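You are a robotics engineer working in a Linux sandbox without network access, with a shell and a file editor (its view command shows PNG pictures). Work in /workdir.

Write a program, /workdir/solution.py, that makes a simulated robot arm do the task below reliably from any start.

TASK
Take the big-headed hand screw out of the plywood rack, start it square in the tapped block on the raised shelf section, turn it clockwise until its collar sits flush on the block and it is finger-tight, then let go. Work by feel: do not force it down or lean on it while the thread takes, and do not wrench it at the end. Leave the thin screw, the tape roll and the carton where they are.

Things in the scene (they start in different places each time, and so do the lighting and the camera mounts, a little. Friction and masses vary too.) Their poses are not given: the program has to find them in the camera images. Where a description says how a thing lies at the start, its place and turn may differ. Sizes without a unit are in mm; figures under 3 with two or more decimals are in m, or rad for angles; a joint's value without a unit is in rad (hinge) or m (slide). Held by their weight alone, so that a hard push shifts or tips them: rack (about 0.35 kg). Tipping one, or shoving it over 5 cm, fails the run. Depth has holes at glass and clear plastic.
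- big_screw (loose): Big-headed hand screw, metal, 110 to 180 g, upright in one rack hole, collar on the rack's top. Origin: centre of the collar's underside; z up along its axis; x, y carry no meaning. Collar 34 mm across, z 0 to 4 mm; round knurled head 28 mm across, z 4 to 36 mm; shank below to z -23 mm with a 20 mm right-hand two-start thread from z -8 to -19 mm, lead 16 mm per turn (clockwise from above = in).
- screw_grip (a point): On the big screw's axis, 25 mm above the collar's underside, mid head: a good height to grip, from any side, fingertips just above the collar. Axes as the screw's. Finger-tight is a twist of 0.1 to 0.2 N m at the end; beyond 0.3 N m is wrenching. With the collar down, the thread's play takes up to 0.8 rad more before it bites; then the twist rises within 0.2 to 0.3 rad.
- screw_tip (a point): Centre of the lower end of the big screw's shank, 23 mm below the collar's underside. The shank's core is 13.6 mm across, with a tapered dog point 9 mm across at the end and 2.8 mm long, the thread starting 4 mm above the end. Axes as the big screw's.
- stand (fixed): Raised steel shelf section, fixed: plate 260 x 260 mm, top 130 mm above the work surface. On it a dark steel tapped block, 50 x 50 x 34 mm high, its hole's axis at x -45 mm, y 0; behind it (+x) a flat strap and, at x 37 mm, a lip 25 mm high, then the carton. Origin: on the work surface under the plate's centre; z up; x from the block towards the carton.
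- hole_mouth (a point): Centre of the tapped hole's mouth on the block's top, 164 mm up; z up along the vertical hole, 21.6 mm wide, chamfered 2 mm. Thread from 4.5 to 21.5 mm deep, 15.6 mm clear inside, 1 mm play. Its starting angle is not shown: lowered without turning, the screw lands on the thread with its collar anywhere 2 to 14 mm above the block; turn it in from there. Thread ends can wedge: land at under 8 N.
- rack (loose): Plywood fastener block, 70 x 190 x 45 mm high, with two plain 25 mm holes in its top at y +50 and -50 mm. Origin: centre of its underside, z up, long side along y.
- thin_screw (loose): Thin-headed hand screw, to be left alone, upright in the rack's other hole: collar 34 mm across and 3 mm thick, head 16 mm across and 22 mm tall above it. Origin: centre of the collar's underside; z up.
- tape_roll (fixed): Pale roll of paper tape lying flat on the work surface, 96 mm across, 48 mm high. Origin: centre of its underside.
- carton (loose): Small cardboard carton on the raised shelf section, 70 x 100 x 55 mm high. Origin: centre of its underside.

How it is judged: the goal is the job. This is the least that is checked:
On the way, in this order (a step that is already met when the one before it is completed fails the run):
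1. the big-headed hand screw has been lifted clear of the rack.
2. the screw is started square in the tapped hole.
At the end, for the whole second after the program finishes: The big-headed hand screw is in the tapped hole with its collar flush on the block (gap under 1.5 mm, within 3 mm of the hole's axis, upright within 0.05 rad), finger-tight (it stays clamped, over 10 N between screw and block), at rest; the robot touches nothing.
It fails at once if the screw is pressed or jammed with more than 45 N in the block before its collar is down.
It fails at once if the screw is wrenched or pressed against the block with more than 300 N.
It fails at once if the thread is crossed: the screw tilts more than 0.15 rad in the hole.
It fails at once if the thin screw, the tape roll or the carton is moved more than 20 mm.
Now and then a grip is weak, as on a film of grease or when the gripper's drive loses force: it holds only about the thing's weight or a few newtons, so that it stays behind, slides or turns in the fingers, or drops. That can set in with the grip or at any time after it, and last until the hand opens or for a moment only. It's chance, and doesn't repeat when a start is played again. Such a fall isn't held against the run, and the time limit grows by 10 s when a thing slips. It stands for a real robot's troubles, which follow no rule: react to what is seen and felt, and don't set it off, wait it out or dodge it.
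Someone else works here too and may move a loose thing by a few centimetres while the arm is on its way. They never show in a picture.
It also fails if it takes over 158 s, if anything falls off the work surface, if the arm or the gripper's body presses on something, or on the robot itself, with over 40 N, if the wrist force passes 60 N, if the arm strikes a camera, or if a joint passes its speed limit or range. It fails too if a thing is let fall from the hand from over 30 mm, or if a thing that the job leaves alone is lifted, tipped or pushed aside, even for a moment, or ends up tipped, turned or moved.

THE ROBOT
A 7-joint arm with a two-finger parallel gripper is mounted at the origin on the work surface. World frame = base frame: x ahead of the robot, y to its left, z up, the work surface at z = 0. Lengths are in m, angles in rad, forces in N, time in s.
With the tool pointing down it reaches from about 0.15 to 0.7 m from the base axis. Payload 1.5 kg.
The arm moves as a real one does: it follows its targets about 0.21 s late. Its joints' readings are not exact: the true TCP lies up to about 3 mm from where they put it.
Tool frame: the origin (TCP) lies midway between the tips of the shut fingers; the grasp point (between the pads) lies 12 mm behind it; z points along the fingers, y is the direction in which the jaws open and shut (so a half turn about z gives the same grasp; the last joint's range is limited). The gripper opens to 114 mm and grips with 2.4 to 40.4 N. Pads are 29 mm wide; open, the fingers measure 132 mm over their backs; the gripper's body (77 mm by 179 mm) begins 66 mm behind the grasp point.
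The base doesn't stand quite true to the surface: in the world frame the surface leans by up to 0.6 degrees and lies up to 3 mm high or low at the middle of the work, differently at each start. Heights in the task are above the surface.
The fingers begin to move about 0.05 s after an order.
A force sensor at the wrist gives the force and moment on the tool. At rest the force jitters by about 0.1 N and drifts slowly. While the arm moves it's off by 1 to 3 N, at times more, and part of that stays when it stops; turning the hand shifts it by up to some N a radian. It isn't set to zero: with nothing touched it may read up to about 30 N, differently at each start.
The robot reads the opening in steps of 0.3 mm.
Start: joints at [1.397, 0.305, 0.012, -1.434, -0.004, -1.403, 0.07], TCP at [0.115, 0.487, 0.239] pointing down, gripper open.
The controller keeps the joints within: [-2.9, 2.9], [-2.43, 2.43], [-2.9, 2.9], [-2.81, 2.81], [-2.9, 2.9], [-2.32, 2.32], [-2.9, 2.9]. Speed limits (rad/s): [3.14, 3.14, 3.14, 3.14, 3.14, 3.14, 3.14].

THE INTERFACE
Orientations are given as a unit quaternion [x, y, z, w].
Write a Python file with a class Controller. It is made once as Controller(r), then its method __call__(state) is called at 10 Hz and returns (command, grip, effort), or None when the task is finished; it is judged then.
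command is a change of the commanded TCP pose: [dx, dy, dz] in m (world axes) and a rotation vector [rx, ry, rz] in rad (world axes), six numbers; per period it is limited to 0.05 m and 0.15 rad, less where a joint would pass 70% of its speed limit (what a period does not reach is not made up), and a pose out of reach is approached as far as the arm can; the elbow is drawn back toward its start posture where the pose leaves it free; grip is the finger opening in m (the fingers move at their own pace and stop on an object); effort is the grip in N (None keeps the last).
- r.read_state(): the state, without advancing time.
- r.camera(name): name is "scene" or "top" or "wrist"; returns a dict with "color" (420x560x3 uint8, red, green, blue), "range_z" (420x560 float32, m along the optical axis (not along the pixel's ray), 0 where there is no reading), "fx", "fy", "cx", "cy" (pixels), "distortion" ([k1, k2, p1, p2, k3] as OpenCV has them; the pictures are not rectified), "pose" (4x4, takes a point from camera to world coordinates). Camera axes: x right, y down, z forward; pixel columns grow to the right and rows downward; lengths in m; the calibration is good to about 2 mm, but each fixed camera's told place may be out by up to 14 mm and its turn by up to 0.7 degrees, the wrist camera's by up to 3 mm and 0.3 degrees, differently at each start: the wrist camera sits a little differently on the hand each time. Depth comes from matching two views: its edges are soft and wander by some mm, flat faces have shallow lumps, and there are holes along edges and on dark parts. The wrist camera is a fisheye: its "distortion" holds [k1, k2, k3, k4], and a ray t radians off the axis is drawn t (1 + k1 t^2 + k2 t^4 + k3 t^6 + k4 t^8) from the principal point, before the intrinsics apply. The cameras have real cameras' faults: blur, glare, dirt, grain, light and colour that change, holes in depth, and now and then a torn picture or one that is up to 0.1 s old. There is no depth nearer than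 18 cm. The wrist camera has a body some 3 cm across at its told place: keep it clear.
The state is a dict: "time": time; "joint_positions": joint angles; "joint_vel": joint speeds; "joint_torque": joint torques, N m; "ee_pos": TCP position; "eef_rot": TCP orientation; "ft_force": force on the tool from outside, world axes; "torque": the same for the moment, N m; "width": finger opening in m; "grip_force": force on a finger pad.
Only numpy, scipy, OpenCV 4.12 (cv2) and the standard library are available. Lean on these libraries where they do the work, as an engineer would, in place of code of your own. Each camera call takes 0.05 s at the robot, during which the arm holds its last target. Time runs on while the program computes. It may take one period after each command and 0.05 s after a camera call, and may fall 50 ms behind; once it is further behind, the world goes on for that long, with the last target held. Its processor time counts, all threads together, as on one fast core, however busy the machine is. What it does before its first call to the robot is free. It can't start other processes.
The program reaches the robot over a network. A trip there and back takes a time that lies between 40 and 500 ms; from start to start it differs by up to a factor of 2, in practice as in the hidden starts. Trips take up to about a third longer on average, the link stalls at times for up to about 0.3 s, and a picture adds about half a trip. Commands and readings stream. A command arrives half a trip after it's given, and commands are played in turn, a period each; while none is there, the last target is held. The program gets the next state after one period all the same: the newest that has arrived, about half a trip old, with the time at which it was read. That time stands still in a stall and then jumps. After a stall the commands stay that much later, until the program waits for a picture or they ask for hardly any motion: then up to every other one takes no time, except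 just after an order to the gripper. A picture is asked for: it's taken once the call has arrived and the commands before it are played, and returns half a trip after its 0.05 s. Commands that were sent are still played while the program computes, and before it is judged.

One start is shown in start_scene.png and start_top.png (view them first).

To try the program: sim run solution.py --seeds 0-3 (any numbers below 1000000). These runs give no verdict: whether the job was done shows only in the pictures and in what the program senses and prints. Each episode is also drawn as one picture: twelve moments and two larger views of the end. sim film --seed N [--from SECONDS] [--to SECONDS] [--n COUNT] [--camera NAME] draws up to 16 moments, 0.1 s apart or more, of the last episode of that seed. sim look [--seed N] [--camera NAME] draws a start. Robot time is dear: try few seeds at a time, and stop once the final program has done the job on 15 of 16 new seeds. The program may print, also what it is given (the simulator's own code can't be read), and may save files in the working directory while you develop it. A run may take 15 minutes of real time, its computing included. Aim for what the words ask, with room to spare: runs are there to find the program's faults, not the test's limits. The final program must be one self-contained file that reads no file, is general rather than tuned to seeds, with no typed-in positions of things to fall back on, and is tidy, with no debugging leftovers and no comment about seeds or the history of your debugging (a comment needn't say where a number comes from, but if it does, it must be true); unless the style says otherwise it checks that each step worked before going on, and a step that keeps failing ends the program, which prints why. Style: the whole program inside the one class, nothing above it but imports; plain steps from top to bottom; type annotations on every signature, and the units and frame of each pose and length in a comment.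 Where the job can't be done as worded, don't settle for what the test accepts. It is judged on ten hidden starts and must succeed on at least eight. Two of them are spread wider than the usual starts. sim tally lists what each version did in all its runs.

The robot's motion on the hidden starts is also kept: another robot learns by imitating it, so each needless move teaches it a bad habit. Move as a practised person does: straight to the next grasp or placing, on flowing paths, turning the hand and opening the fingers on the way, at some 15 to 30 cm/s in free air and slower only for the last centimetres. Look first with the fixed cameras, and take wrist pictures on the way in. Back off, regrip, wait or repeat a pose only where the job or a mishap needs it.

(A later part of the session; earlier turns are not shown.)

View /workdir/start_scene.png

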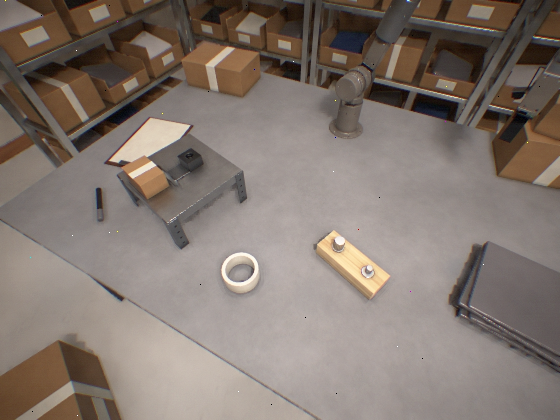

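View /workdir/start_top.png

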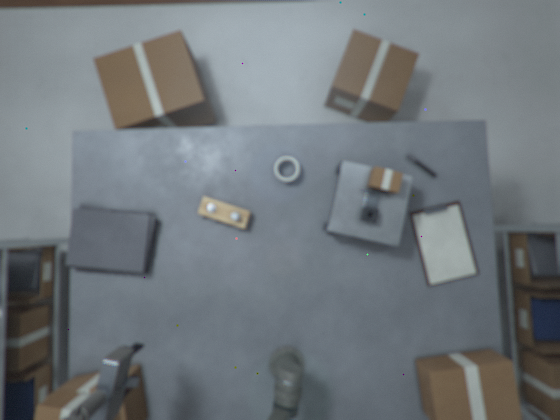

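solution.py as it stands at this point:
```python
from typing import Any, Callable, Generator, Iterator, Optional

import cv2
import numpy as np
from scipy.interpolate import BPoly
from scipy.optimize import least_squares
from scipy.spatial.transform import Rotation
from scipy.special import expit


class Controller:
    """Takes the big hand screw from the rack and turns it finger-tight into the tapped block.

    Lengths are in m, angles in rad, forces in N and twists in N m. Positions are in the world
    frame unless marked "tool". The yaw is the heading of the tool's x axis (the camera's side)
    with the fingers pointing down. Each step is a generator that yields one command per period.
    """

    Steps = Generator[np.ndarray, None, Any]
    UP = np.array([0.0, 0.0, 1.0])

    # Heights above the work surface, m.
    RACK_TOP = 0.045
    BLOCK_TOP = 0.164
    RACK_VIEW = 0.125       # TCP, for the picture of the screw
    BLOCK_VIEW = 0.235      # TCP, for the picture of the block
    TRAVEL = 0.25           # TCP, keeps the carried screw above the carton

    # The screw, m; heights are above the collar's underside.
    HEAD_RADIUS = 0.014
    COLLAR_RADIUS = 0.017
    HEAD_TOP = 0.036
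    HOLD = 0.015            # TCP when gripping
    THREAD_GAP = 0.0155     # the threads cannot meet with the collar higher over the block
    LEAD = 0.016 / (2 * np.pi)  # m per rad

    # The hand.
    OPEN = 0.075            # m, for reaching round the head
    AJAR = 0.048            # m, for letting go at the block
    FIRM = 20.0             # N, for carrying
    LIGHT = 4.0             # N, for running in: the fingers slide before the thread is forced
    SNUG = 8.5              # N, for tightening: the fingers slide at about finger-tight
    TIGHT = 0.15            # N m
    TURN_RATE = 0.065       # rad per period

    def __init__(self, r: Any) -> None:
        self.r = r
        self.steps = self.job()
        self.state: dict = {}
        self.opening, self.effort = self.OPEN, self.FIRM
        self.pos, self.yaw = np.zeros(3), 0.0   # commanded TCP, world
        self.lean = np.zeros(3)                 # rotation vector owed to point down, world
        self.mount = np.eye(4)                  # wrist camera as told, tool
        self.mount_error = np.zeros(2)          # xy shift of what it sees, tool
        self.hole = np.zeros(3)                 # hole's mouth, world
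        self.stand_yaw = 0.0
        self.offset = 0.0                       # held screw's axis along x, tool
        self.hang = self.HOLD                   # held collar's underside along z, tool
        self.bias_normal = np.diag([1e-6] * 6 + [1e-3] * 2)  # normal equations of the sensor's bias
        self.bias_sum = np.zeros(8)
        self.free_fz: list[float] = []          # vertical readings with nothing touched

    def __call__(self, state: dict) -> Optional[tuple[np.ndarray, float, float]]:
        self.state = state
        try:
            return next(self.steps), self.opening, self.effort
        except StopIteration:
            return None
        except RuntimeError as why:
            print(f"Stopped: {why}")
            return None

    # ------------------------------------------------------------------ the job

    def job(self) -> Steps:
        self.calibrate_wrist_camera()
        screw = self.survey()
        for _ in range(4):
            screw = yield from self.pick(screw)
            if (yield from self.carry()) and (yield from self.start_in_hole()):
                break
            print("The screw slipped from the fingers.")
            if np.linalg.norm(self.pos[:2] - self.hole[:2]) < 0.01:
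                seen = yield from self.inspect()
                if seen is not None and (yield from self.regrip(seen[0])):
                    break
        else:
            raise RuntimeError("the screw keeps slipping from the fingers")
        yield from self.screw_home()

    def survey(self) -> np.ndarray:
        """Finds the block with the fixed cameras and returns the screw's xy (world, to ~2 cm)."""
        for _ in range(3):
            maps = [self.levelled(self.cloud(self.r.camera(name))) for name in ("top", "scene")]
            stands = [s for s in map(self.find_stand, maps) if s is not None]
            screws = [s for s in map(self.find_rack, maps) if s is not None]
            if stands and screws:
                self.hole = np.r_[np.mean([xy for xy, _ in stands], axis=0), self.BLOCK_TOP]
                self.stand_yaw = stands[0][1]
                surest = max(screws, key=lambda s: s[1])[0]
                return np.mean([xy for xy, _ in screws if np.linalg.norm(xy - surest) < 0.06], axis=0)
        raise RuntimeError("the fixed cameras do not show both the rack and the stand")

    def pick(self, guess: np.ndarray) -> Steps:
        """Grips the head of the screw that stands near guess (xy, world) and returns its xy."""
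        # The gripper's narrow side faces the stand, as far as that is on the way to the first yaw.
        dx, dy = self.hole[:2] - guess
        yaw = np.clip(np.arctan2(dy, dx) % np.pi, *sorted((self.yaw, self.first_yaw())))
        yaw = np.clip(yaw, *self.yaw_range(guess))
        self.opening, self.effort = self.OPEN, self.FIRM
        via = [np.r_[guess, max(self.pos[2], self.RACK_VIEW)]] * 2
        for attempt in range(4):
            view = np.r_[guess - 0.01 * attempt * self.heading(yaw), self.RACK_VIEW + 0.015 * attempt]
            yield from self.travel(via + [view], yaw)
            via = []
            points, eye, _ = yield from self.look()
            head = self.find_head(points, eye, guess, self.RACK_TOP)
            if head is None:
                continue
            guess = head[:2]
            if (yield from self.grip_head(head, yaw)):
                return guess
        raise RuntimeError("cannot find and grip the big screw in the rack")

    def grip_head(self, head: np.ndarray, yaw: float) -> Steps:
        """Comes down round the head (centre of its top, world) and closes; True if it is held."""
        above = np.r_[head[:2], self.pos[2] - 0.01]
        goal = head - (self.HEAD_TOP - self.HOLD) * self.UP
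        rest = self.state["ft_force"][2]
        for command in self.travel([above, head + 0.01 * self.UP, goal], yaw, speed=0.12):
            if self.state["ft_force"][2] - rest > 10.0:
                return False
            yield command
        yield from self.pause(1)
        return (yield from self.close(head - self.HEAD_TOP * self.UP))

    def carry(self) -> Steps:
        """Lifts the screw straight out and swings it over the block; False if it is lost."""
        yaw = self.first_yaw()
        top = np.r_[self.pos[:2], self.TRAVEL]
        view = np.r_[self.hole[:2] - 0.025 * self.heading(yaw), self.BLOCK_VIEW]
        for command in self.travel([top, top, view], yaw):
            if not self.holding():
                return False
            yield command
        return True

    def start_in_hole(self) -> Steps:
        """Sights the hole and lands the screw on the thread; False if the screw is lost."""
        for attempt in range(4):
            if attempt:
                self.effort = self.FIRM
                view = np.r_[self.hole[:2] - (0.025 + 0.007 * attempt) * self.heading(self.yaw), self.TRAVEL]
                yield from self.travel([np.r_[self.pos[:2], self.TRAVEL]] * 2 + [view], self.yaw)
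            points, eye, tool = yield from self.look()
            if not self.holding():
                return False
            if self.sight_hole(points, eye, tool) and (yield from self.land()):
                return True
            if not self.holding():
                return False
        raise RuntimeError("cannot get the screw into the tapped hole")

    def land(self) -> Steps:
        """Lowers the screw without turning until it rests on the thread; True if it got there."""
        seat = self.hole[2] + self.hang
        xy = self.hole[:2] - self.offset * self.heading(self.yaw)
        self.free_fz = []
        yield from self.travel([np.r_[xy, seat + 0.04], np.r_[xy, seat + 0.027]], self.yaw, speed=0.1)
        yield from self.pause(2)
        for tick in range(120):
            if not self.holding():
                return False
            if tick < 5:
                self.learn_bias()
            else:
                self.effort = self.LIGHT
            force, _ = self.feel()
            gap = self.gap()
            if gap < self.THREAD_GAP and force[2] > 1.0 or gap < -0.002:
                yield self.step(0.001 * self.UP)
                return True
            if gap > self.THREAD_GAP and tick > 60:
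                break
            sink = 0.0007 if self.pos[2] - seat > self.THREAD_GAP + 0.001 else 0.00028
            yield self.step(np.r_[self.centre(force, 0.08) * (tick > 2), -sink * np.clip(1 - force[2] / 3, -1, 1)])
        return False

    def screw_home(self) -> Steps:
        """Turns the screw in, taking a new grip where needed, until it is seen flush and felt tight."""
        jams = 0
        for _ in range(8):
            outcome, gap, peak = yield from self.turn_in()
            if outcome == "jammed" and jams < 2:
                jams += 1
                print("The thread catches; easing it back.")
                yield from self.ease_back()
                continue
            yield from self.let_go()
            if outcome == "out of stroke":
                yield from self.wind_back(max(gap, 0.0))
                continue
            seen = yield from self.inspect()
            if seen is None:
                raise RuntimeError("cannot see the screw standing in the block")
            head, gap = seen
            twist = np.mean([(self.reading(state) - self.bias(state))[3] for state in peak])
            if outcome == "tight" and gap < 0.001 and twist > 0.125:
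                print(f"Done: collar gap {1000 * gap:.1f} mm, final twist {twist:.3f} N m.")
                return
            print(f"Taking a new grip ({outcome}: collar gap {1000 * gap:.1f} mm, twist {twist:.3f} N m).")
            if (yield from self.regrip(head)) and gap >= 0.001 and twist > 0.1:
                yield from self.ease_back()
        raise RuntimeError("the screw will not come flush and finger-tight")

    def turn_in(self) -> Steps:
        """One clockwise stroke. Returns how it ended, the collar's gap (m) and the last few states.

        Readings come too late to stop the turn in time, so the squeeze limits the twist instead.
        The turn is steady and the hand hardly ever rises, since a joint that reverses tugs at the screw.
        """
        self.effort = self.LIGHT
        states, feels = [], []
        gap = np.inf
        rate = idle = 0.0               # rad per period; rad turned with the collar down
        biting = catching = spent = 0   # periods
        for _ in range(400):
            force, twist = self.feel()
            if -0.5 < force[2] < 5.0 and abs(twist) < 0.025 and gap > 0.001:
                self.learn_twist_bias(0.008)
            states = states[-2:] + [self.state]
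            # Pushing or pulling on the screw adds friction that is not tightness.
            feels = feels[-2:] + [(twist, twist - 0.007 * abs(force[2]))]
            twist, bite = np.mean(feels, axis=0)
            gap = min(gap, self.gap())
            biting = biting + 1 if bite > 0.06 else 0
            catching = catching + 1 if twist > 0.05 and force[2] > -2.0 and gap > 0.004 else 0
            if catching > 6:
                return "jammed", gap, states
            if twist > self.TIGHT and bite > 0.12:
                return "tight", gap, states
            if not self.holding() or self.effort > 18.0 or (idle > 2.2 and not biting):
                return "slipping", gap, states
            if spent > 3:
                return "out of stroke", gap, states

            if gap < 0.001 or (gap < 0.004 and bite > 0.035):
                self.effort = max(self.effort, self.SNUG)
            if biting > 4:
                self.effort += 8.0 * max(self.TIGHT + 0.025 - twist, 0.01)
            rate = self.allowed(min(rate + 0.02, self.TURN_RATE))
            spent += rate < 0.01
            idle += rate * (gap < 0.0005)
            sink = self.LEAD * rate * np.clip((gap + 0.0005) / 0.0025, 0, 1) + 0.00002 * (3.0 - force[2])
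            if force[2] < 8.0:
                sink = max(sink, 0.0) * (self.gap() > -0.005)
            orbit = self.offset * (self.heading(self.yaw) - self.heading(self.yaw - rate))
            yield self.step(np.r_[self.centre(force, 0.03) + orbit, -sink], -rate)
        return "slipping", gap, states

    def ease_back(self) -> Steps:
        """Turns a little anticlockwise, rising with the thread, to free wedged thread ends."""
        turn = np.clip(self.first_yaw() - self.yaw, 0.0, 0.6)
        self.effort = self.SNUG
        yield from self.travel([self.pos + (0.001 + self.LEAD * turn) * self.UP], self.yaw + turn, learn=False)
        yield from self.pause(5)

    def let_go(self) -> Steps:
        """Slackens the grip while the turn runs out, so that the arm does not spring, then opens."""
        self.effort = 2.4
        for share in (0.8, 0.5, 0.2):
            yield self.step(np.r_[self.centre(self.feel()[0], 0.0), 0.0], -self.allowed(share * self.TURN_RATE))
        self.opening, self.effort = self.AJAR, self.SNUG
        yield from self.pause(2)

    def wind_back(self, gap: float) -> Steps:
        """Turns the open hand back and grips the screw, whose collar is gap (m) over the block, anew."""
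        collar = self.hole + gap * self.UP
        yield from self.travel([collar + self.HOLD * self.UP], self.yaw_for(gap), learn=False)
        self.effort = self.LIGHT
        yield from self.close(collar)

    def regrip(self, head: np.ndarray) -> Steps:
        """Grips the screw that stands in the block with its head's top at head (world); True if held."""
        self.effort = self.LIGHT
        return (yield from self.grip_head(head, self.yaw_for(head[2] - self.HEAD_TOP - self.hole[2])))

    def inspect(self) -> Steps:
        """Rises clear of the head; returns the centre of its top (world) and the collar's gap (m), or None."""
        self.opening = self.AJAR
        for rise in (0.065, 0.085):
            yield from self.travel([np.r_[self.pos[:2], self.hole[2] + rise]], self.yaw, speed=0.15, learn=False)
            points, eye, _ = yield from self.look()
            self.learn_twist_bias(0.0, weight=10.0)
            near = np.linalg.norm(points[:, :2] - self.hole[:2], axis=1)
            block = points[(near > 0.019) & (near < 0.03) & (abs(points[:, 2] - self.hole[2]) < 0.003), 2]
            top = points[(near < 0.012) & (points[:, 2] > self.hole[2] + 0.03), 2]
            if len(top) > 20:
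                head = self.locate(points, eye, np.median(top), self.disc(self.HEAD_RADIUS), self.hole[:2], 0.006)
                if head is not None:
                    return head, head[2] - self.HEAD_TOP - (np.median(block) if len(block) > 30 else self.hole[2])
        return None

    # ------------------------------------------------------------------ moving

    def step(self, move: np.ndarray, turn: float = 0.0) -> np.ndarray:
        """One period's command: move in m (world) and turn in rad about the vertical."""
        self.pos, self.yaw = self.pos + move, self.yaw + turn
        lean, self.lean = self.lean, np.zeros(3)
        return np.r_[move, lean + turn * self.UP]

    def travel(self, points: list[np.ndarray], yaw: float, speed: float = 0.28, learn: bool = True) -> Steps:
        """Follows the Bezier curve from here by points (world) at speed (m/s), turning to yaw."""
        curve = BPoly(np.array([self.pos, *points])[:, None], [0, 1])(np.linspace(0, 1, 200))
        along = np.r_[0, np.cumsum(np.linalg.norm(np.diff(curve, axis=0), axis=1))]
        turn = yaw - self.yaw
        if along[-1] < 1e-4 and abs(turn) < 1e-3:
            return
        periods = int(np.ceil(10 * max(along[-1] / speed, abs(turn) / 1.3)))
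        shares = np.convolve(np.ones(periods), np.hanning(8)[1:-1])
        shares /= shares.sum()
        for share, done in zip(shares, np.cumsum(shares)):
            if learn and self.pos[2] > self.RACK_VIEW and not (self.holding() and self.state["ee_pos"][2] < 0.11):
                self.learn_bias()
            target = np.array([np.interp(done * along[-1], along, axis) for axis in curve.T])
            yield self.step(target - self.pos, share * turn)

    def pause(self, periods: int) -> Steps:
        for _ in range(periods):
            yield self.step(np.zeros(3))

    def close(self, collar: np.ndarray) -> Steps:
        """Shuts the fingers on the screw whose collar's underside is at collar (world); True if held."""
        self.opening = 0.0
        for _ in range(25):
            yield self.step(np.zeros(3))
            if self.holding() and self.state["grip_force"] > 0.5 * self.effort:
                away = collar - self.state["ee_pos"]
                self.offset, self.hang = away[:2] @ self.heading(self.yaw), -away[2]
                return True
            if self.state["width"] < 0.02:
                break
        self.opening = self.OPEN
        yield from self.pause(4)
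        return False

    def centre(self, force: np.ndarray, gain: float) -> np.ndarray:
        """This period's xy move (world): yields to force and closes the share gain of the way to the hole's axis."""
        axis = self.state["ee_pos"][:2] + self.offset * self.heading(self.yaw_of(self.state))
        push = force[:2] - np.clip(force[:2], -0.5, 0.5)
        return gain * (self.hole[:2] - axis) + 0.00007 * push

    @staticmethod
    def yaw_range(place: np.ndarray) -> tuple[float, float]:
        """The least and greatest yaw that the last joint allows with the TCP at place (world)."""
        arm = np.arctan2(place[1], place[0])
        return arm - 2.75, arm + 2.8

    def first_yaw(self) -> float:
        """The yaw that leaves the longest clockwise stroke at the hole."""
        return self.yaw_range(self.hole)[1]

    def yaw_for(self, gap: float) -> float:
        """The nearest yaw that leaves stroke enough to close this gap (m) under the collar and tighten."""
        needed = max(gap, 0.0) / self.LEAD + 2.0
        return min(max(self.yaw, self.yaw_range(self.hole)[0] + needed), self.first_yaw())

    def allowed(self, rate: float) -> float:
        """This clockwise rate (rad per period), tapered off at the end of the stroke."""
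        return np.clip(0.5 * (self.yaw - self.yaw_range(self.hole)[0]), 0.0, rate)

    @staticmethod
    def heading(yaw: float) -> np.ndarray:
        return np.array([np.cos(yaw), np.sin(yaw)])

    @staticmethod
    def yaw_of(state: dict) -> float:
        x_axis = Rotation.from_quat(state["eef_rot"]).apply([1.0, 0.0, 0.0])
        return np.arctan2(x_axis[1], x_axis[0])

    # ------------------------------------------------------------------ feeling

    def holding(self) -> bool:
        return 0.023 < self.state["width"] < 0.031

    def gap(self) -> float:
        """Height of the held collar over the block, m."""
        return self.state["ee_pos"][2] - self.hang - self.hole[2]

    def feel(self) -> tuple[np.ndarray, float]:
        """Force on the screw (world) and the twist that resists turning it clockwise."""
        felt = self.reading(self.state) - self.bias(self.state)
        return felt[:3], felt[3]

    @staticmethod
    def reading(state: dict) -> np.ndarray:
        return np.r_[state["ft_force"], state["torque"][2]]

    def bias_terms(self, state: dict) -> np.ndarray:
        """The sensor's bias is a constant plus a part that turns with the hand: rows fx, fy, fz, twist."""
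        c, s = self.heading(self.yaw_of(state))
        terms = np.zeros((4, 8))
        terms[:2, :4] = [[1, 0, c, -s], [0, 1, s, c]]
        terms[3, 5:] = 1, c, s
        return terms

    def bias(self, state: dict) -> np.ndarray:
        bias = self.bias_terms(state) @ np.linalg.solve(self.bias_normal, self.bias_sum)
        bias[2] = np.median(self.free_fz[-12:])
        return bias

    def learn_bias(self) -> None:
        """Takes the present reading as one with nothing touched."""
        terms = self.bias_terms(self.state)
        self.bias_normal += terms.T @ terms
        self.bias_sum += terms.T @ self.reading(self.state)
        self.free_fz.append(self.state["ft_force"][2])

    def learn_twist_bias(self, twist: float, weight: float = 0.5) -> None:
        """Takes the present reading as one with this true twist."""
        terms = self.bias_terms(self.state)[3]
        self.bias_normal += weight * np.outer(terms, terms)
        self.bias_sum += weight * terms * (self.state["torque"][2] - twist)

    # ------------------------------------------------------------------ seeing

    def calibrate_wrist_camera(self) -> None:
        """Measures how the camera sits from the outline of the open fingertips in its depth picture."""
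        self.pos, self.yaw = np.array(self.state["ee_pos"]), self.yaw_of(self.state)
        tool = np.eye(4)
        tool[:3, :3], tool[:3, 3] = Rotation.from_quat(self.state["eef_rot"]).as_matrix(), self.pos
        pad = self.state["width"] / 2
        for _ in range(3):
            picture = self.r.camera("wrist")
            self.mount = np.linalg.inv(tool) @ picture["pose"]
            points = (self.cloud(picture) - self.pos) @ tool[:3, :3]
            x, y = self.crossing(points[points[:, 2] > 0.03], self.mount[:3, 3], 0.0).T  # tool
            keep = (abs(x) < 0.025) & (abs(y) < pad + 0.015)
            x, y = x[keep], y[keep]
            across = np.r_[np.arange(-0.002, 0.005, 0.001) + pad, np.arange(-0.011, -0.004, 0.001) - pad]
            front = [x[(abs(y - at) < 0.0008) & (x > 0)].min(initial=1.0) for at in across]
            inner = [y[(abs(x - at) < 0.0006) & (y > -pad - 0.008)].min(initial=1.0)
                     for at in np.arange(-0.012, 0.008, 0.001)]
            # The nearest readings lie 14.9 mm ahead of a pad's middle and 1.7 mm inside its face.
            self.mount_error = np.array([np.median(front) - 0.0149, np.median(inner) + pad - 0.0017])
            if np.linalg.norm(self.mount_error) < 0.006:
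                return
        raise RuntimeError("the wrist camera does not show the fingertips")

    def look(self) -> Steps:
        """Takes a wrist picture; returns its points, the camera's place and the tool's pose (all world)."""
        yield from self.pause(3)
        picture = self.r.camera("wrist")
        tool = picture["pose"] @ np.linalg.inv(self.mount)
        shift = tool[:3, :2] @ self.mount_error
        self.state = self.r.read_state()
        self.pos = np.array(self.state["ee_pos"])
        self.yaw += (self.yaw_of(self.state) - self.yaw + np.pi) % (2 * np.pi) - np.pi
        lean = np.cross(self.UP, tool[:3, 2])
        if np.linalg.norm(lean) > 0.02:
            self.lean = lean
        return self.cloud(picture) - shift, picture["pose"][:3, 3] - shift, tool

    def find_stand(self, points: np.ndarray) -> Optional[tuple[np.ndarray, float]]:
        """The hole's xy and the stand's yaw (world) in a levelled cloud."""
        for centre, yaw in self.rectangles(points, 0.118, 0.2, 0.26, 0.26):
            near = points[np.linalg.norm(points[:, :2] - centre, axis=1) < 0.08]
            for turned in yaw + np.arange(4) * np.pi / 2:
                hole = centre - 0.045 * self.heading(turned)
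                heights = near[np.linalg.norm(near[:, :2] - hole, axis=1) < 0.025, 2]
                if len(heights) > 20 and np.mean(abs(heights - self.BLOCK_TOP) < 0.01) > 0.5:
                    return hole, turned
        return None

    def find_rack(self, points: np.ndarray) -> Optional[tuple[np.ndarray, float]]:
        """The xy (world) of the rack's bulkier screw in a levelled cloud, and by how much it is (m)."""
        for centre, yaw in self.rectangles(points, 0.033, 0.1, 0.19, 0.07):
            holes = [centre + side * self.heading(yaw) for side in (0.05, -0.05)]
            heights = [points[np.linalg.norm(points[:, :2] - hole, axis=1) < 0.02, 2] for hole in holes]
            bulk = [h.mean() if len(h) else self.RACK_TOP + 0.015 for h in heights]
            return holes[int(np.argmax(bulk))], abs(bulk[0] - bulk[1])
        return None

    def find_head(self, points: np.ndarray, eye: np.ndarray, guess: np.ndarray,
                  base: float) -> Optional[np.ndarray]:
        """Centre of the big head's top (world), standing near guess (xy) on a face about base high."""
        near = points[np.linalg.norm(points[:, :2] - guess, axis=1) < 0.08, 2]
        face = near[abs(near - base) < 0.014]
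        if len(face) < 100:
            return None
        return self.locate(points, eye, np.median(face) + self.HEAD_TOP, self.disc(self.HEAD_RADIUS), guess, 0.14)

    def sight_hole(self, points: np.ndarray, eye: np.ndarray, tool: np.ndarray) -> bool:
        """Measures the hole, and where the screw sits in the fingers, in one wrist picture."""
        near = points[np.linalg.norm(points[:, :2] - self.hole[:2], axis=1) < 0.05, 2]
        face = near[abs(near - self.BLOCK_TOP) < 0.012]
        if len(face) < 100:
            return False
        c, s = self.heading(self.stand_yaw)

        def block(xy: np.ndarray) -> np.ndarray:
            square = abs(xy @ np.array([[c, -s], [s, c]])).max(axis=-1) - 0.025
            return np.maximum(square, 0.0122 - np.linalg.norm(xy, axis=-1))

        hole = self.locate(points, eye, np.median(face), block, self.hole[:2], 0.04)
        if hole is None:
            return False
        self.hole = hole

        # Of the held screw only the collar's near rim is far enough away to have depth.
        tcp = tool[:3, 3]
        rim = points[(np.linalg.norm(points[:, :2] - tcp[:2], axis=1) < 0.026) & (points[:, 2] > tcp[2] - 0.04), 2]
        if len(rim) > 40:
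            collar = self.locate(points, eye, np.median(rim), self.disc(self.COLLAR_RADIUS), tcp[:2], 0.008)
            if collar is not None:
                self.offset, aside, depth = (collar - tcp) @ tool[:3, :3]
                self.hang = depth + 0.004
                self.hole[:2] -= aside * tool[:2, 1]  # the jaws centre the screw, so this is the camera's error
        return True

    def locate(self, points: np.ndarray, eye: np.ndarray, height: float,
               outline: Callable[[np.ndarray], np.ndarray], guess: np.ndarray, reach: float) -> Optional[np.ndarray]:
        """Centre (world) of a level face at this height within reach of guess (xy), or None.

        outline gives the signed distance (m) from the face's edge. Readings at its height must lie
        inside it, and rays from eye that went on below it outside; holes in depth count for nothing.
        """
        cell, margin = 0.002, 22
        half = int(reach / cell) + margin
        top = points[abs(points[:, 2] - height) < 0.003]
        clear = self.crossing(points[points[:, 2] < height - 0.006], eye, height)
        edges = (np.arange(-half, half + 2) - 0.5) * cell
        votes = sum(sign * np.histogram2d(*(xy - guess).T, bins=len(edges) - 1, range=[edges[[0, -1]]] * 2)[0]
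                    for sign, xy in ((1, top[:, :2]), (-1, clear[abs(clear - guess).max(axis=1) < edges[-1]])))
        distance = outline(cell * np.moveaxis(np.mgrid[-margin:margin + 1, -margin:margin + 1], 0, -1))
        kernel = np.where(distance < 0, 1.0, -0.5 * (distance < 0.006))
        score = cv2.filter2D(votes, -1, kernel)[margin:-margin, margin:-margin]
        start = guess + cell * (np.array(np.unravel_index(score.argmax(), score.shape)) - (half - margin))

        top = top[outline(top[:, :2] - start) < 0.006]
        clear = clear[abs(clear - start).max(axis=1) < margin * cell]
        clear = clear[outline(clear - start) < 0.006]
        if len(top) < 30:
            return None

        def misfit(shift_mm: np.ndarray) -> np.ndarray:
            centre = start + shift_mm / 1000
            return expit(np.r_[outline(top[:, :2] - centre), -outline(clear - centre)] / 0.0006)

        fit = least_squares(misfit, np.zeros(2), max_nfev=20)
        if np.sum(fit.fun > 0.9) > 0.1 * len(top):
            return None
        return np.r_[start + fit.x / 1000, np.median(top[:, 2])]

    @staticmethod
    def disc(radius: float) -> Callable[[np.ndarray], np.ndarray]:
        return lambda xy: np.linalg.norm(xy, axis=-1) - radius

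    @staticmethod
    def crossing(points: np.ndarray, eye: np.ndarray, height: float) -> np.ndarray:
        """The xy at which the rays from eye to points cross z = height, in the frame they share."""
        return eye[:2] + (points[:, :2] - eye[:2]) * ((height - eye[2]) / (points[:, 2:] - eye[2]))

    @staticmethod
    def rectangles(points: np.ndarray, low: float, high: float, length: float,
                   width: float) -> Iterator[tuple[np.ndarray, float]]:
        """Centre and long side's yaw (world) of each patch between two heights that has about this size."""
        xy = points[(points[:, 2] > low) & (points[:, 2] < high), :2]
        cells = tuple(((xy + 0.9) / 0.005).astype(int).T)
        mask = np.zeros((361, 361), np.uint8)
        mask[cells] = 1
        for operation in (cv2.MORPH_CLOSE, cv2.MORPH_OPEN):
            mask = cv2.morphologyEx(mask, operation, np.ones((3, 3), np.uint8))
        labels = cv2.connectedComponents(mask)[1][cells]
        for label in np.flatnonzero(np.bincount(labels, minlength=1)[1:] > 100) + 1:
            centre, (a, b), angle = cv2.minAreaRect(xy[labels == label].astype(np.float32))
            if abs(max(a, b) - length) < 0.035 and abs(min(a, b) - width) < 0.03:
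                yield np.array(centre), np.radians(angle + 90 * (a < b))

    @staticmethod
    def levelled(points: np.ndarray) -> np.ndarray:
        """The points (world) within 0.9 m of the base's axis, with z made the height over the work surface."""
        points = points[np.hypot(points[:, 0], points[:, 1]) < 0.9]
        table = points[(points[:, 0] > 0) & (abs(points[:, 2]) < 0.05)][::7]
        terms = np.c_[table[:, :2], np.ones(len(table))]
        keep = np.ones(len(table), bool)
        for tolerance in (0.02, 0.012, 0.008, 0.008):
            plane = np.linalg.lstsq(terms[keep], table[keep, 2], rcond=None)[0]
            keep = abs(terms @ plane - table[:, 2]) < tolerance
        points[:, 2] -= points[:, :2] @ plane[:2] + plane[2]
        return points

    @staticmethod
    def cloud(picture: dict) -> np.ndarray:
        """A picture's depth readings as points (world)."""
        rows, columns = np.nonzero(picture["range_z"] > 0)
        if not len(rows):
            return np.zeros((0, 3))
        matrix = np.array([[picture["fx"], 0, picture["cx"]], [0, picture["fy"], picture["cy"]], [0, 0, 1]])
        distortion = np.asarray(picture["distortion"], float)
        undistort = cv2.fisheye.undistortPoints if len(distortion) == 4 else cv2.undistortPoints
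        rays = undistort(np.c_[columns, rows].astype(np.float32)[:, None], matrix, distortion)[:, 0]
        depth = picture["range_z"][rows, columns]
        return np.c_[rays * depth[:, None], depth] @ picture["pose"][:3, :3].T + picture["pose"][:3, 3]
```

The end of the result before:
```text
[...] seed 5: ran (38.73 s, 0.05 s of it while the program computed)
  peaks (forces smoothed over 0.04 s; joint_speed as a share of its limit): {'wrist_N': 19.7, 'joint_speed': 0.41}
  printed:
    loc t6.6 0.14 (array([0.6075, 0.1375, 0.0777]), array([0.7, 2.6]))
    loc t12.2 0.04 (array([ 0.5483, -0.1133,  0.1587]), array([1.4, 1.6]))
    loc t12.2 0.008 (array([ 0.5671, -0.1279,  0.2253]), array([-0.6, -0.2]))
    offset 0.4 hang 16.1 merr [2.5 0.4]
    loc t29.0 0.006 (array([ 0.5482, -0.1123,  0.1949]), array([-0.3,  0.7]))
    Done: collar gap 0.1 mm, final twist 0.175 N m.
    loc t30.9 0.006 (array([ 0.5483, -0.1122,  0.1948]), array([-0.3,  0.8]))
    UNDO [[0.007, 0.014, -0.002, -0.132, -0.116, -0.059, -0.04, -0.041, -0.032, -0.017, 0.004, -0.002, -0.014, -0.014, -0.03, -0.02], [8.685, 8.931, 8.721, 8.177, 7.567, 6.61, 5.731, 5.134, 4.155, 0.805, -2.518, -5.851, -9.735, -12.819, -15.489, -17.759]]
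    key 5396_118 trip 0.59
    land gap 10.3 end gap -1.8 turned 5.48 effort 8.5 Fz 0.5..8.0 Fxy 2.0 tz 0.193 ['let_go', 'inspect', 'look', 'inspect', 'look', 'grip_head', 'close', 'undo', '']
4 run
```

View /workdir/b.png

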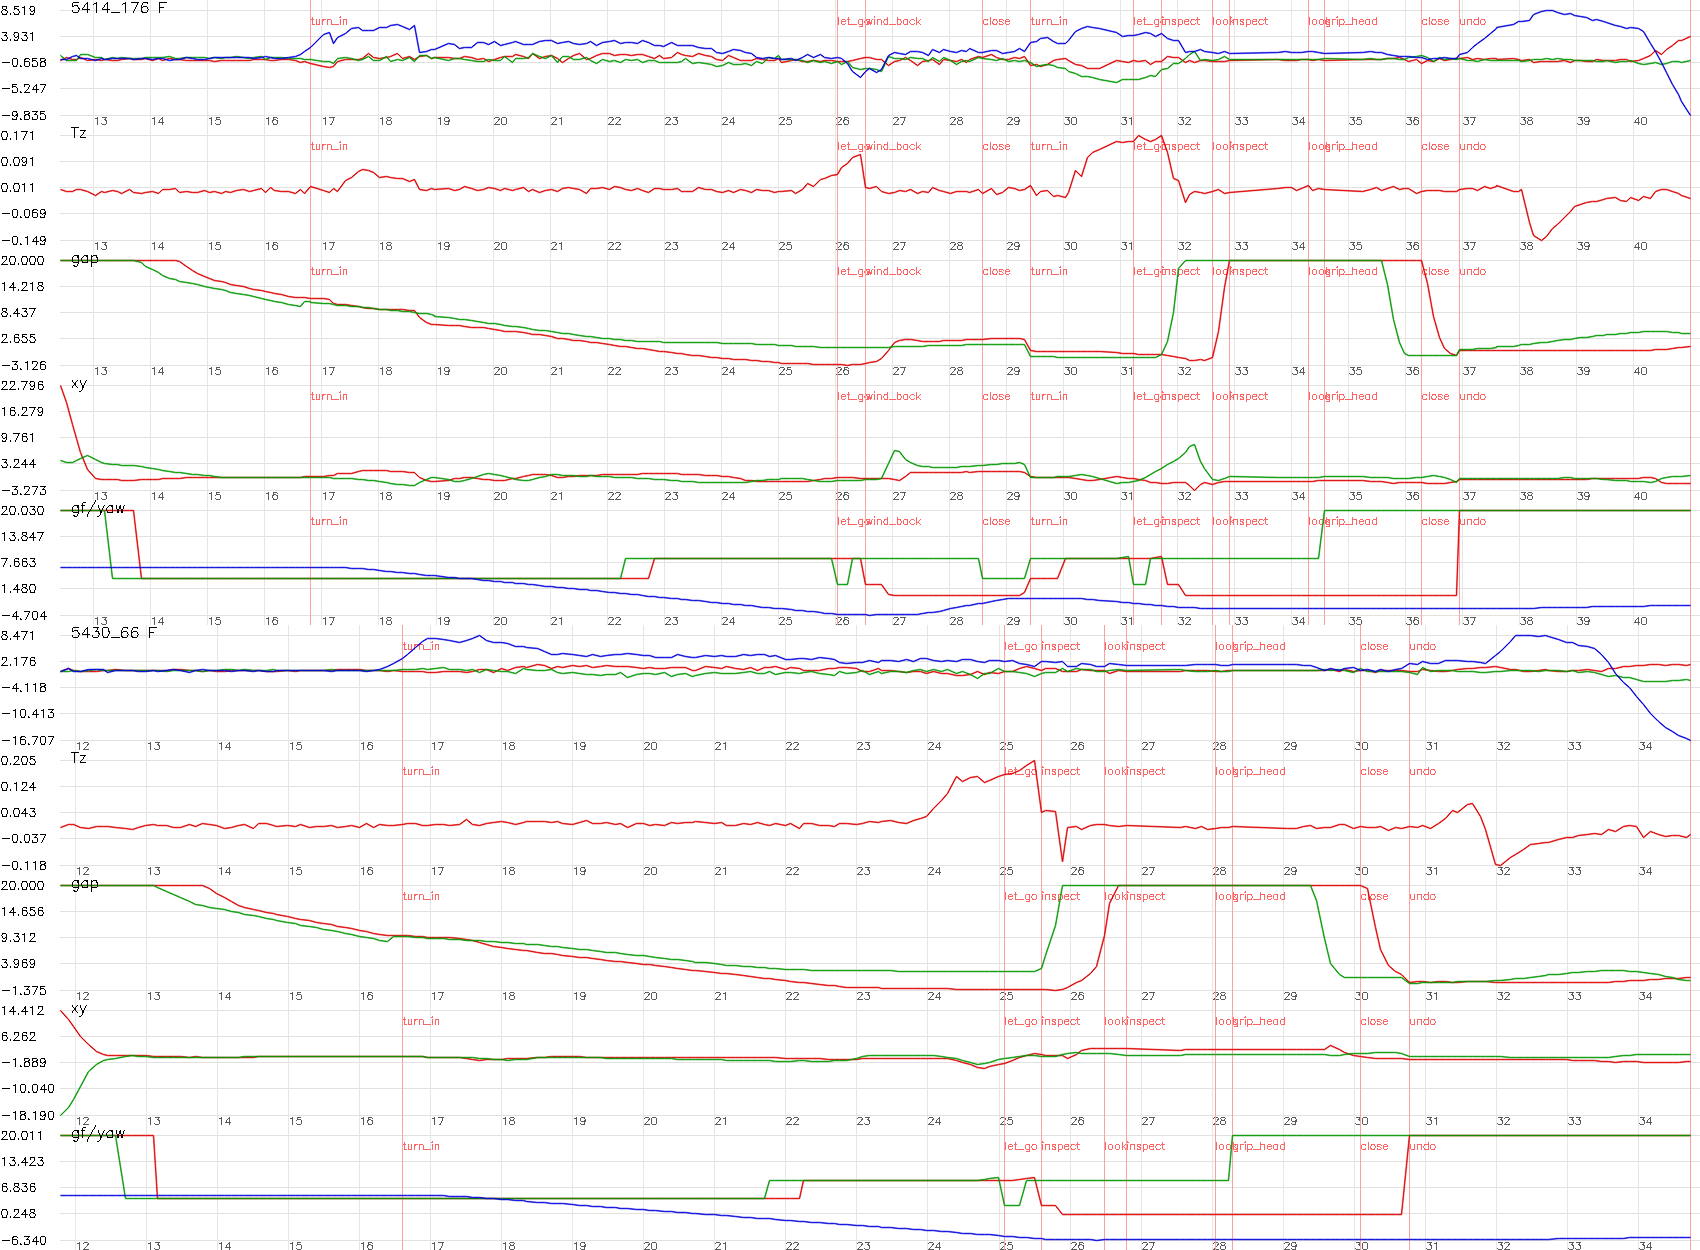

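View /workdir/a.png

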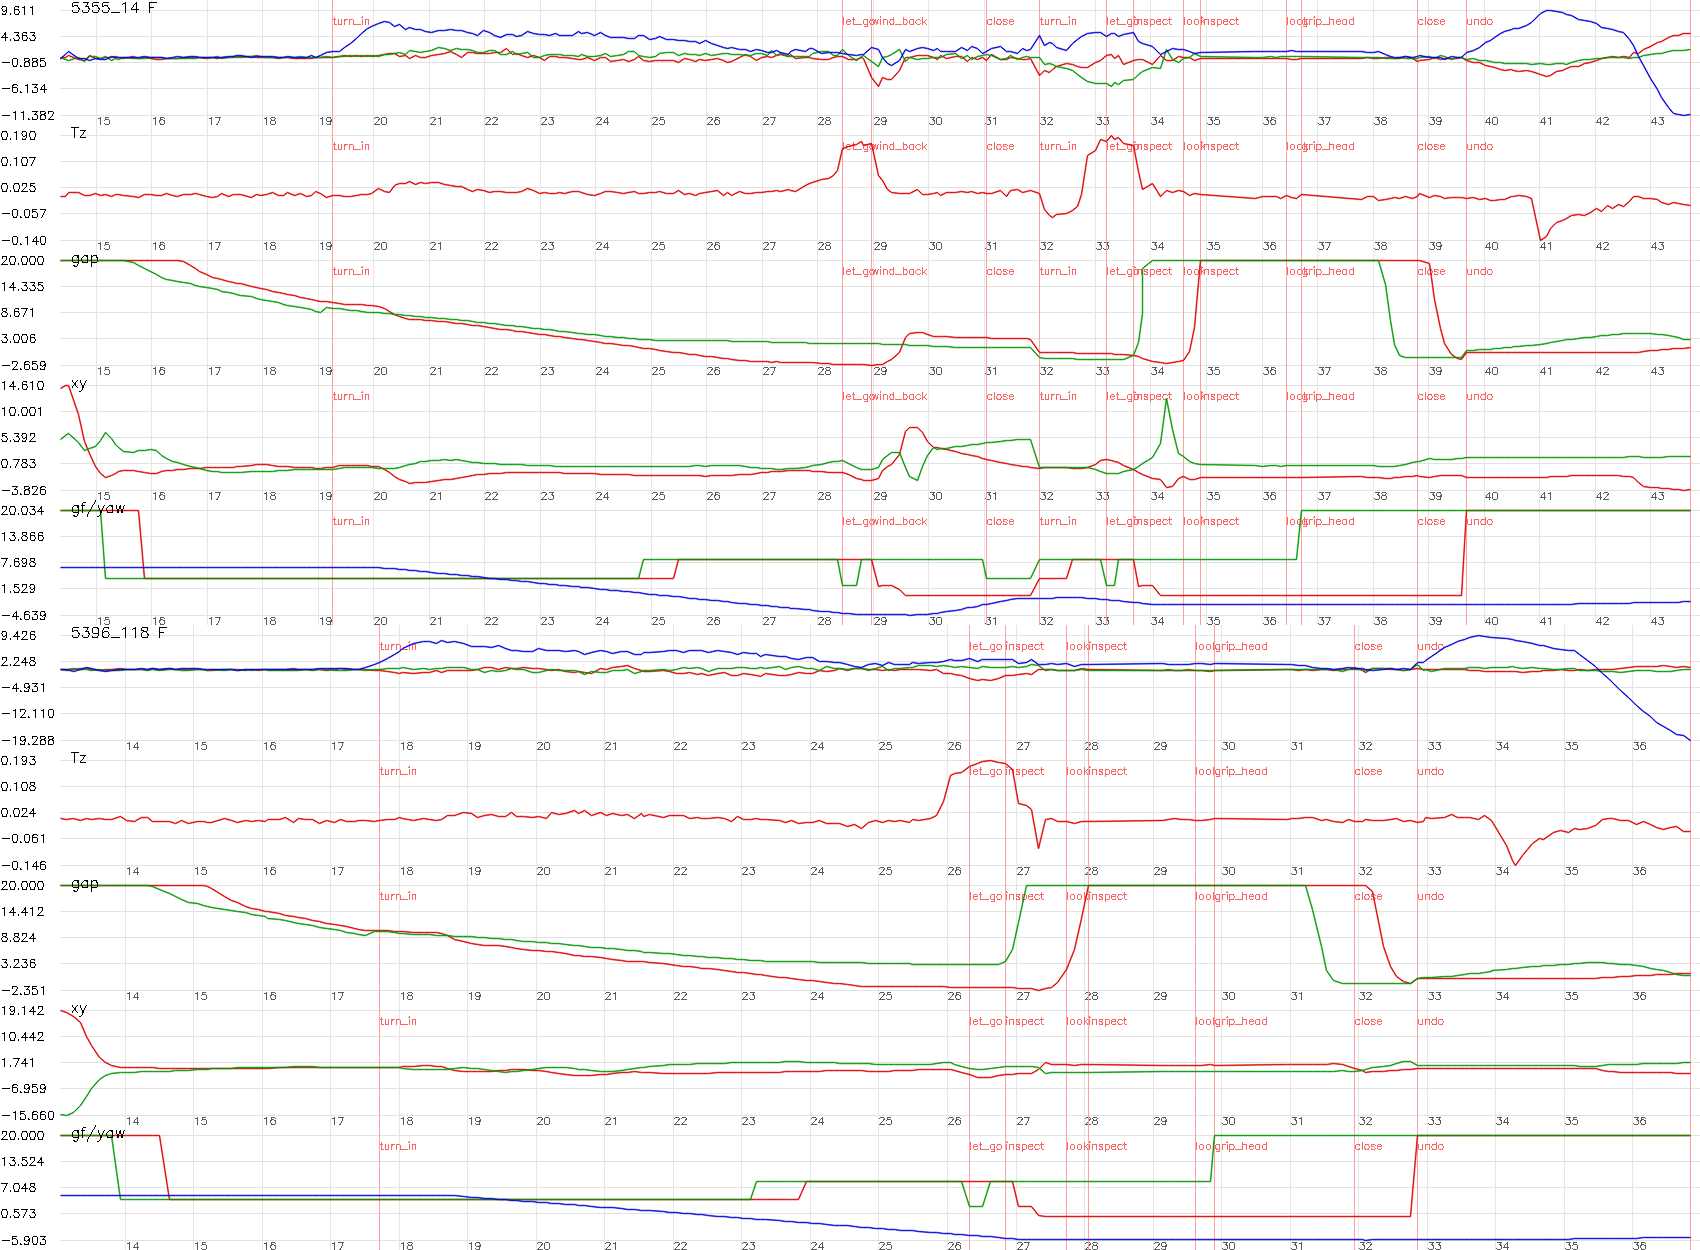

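```bash
cd /workdir; cat > ed.py <<'E'
s=open('solution.py').read()
def rep(a,b):
    global s
    assert s.count(a)==1,a
    s=s.replace(a,b)
def between(a,b,new):
    global s
    i=s.index(a); j=s.index(b,i); s=s[:i]+new+s[j:]
def save(): open('solution.py','w').write(s)
E
python3 - <<'E'
exec(open('ed.py').read())
rep("AJAR = 0.048 ","AJAR = 0.06  ")
rep("    LIGHT = 4.0             # N, for running in: the fingers slide before the thread is forced\n","    LOOSE = 4.0             # N, for landing: the fingers slide before the thread is forced\n    LIGHT = 5.5             # N, for running in\n")
rep("""            else:
                self.effort = self.LIGHT""","""            else:
                self.effort = self.LOOSE""")
rep("force[2] > 1.0 or gap < -0.002","force[2] > 0.7 or gap < -0.002")
rep("self.THREAD_GAP + 0.001 else 0.00028","self.THREAD_GAP + 0.0005 else 0.00023")
rep("THREAD_GAP = 0.0155 ","THREAD_GAP = 0.015  ")
rep("for tick in range(120)","for tick in range(140)")
rep("""        self.effort = self.LIGHT
        states, feels""","""        self.effort = self.LOOSE
        states, feels""")
rep("""        for _ in range(400):
            force""","""        for tick in range(400):
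            force""")
rep("twist > 0.05 and force","twist > 0.07 and force")
rep("""            if gap < 0.001 or (gap""","""            if tick > 4:
                self.effort = max(self.effort, self.LIGHT)
            if gap < 0.001 or (gap""")
rep("spent += rate < 0.01","spent += rate < 0.01 and np.sin(self.yaw_of(self.state) - self.yaw) < 0.05")
rep("if spent > 3:","if spent > 2:")
rep("""        yield from self.travel([collar + self.HOLD * self.UP], self.yaw_for(gap), learn=False)
""","""        self.offset = 0.0
        goal = np.r_[self.pos[:2], collar[2] + self.HOLD]
        trim = np.zeros(3)
        for command in self.travel([goal], self.yaw_for(gap), learn=False):
            trim[:2] = self.centre(np.zeros(3), 0.1)
            yield command + np.r_[trim, 0.0, 0.0, 0.0]
""")
rep("""        trim = np.zeros(3)
        for command in self.travel([goal], self.yaw_for(gap), learn=False):
            trim[:2] = self.centre(np.zeros(3), 0.1)
            yield command + np.r_[trim, 0.0, 0.0, 0.0]
""","""        for command in self.travel([goal], self.yaw_for(gap), learn=False):
            command[:2] += self.centre(np.zeros(3), 0.08)
            yield command
        yield from self.pause(1)
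""")
save()
E
rm undo; cat solution.py tail.py > dev.py; sim run dev.py --seeds 6-13 | grep -v drawn | tee out.txt
```

```text
seed 6: ran (39.13 s, 0.05 s of it while the program computed)
  peaks (forces smoothed over 0.04 s; joint_speed as a share of its limit): {'wrist_N': 12.41, 'joint_speed': 0.38}
  printed:
    loc t7.5 0.14 (array([ 0.6719, -0.2292,  0.0828]), array([-1.6,  3.5]))
    loc t13.4 0.04 (array([0.5261, 0.1521, 0.1678]), array([1.4, 3.1]))
    loc t13.4 0.008 (array([0.5502, 0.147 , 0.2246]), array([-0.4,  0.3]))
    offset 0.4 hang 14.6 merr [-1.5 -0.4]
    loc t37.6 0.006 (array([0.5256, 0.1506, 0.2039]), array([-0.5, -1.3]))
    Done: collar gap 0.0 mm, final twist 0.153 N m.
    key 5721_-35 trip 0.59
    land gap 10.7 end gap 0.1 turned 4.49 effort 8.5 Fz -2.3..8.0 Fxy 5.3 tz 0.184 ['let_go', 'wind_back', 'close', 'turn_in', 'let_go', 'inspect', 'look', '']
seed 7: ran (28.52 s, 0.07 s of it while the program computed)
  peaks (forces smoothed over 0.04 s; joint_speed as a share of its limit): {'wrist_N': 5.66, 'joint_speed': 0.4}
  printed:
    loc t5.3 0.14 (array([0.5431, 0.1148, 0.0816]), array([ 7.7, -0.8]))
    loc t10.4 0.04 (array([ 0.5714, -0.1404,  0.1625]), array([ 7.9, -1.2]))
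    loc t10.4 0.008 (array([ 0.582 , -0.154 ,  0.2255]), array([-1. ,  0.6]))
    offset 1.2 hang 14.0 merr [-0.4 -0.8]
    loc t27.1 0.006 (array([ 0.5713, -0.1396,  0.1987]), array([-0.2,  0.7]))
    Done: collar gap 0.2 mm, final twist 0.159 N m.
    key 5141_-104 trip 0.36
    land gap 7.7 end gap -0.9 turned 4.71 effort 9.7 Fz 1.2..7.2 Fxy 2.2 tz 0.165 ['let_go', 'inspect', 'look', '']
seed 8: ran (30.59 s, 0.07 s of it while the program computed)
  peaks (forces smoothed over 0.04 s; joint_speed as a share of its limit): {'wrist_N': 5.3, 'joint_speed': 0.37}
  printed:
    loc t6.8 0.14 (array([ 0.5656, -0.3178,  0.0794]), array([-1.1,  4.9]))
    loc t13.0 0.04 (array([0.466 , 0.2503, 0.1625]), array([-3.7,  6. ]))
    loc t13.0 0.008 (array([0.4952, 0.2466, 0.2263]), array([0.3, 0.3]))
    offset -0.3 hang 14.3 merr [-0.9 -2.1]
    loc t29.1 0.006 (array([0.4649, 0.2497, 0.1989]), array([-1.2, -0.3]))
    Done: collar gap 0.2 mm, final twist 0.159 N m.
    key 5656_166 trip 0.42
    land gap 6.7 end gap -1.1 turned 3.93 effort 8.5 Fz 1.9..6.4 Fxy 1.6 tz 0.175 ['let_go', 'inspect', 'look', '']
seed 9: ran (27.31 s, 0.06 s of it while the program computed)
  peaks (forces smoothed over 0.04 s; joint_speed as a share of its limit): {'wrist_N': 7.18, 'joint_speed': 0.39}
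  printed:
    loc t6.0 0.14 (array([0.5244, 0.2615, 0.0785]), array([-0.2, -4.6]))
    loc t11.8 0.04 (array([ 0.5196, -0.081 ,  0.1629]), array([-0.4, -4.3]))
    loc t11.8 0.008 (array([ 0.5412, -0.0874,  0.2249]), array([ 0.4, -0.3]))
    offset -0.5 hang 14.6 merr [-0.5  0.3]
    loc t25.7 0.006 (array([ 0.5203, -0.0812,  0.1991]), array([ 0.6, -0.3]))
    Done: collar gap 0.0 mm, final twist 0.169 N m.
    key 5535_192 trip 0.55
    land gap 9.7 end gap 0.1 turned 3.28 effort 8.5 Fz -0.7..2.6 Fxy 1.1 tz 0.196 ['let_go', 'inspect', 'look', '']
seed 10: ran (30.8 s, 0.06 s of it while the program computed)
  peaks (forces smoothed over 0.04 s; joint_speed as a share of its limit): {'wrist_N': 5.48, 'joint_speed': 0.36}
  printed:
    loc t6.8 0.14 (array([ 0.4307, -0.237 ,  0.08  ]), array([ 3. , -7.2]))
    loc t12.6 0.04 (array([0.5622, 0.1523, 0.1633]), array([ 2.2, -6.5]))
    loc t12.6 0.008 (array([0.585 , 0.155 , 0.2261]), array([-0.1, -1.1]))
    offset 0.1 hang 15.4 merr [-1.4 -1.6]
    loc t29.3 0.006 (array([0.5631, 0.1543, 0.1994]), array([0.9, 0.9]))
    Done: collar gap 0.0 mm, final twist 0.139 N m.
    key 5756_-85 trip 0.52
    land gap 8.5 end gap -1.4 turned 4.78 effort 8.5 Fz 1.5..7.0 Fxy 1.9 tz 0.187 ['let_go', 'inspect', 'look', '']
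seed 11: ran (31.21 s, 0.06 s of it while the program computed)
  peaks (forces smoothed over 0.04 s; joint_speed as a share of its limit): {'wrist_N': 6.08, 'joint_speed': 0.36}
  printed:
    loc t6.9 0.14 (array([ 0.5951, -0.0407,  0.0757]), array([10.5,  1. ]))
    loc t12.5 0.04 (array([0.5734, 0.1986, 0.1577]), array([13.8,  5.6]))
    loc t12.5 0.008 (array([0.5842, 0.1905, 0.2252]), array([ 0. , -0.3]))
    offset -0.0 hang 14.3 merr [-1.8  1.5]
    loc t29.6 0.006 (array([0.573 , 0.2007, 0.1938]), array([-0.4,  1.9]))
    Done: collar gap 0.0 mm, final twist 0.167 N m.
    key 5270_68 trip 0.6
    land gap 7.3 end gap -1.9 turned 4.45 effort 8.5 Fz 1.6..7.4 Fxy 1.6 tz 0.183 ['let_go', 'inspect', 'look', '']
seed 12: ran (27.62 s, 0.06 s of it while the program computed)
  peaks (forces smoothed over 0.04 s; joint_speed as a share of its limit): {'wrist_N': 6.09, 'joint_speed': 0.38}
  printed:
    loc t5.6 0.14 (array([0.5954, 0.2179, 0.0811]), array([-0. , -3.1]))
    loc t11.5 0.04 (array([ 0.5639, -0.2278,  0.166 ]), array([ 1.6, -5.1]))
    loc t11.5 0.008 (array([ 0.5801, -0.2383,  0.2251]), array([0.1, 0.1]))
    offset -0.0 hang 14.4 merr [ 0.2 -0.7]
    loc t26.1 0.006 (array([ 0.5639, -0.2282,  0.2023]), array([ 0.2, -0.3]))
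    Done: collar gap 0.0 mm, final twist 0.172 N m.
    key 5365_245 trip 0.38
    land gap 10.1 end gap 0.8 turned 4.06 effort 8.5 Fz 1.4..7.7 Fxy 2.4 tz 0.162 ['let_go', 'inspect', 'look', '']
seed 13: ran (37.46 s, 0.06 s of it while the program computed)
  peaks (forces smoothed over 0.04 s; joint_speed as a share of its limit): {'wrist_N': 11.29, 'joint_speed': 0.39}
  printed:
    loc t6.1 0.14 (array([0.5701, 0.2928, 0.0815]), array([-0.5, -4.7]))
    loc t12.4 0.04 (array([ 0.4681, -0.1545,  0.1644]), array([ 2.1, -6. ]))
    loc t12.4 0.008 (array([ 0.4828, -0.162 ,  0.226 ]), array([-1. ,  0.1]))
    offset 0.8 hang 14.1 merr [-0.5  0.8]
    loc t35.9 0.006 (array([ 0.4678, -0.1555,  0.2004]), array([-0.6, -1.4]))
    Done: collar gap -0.1 mm, final twist 0.172 N m.
    key 5711_73 trip 0.48
    land gap 11.8 end gap -0.0 turned 4.50 effort 8.5 Fz -0.4..8.9 Fxy 3.3 tz 0.196 ['let_go', 'wind_back', 'close', 'turn_in', 'let_go', 'inspect', 'look', '']
8 run
```

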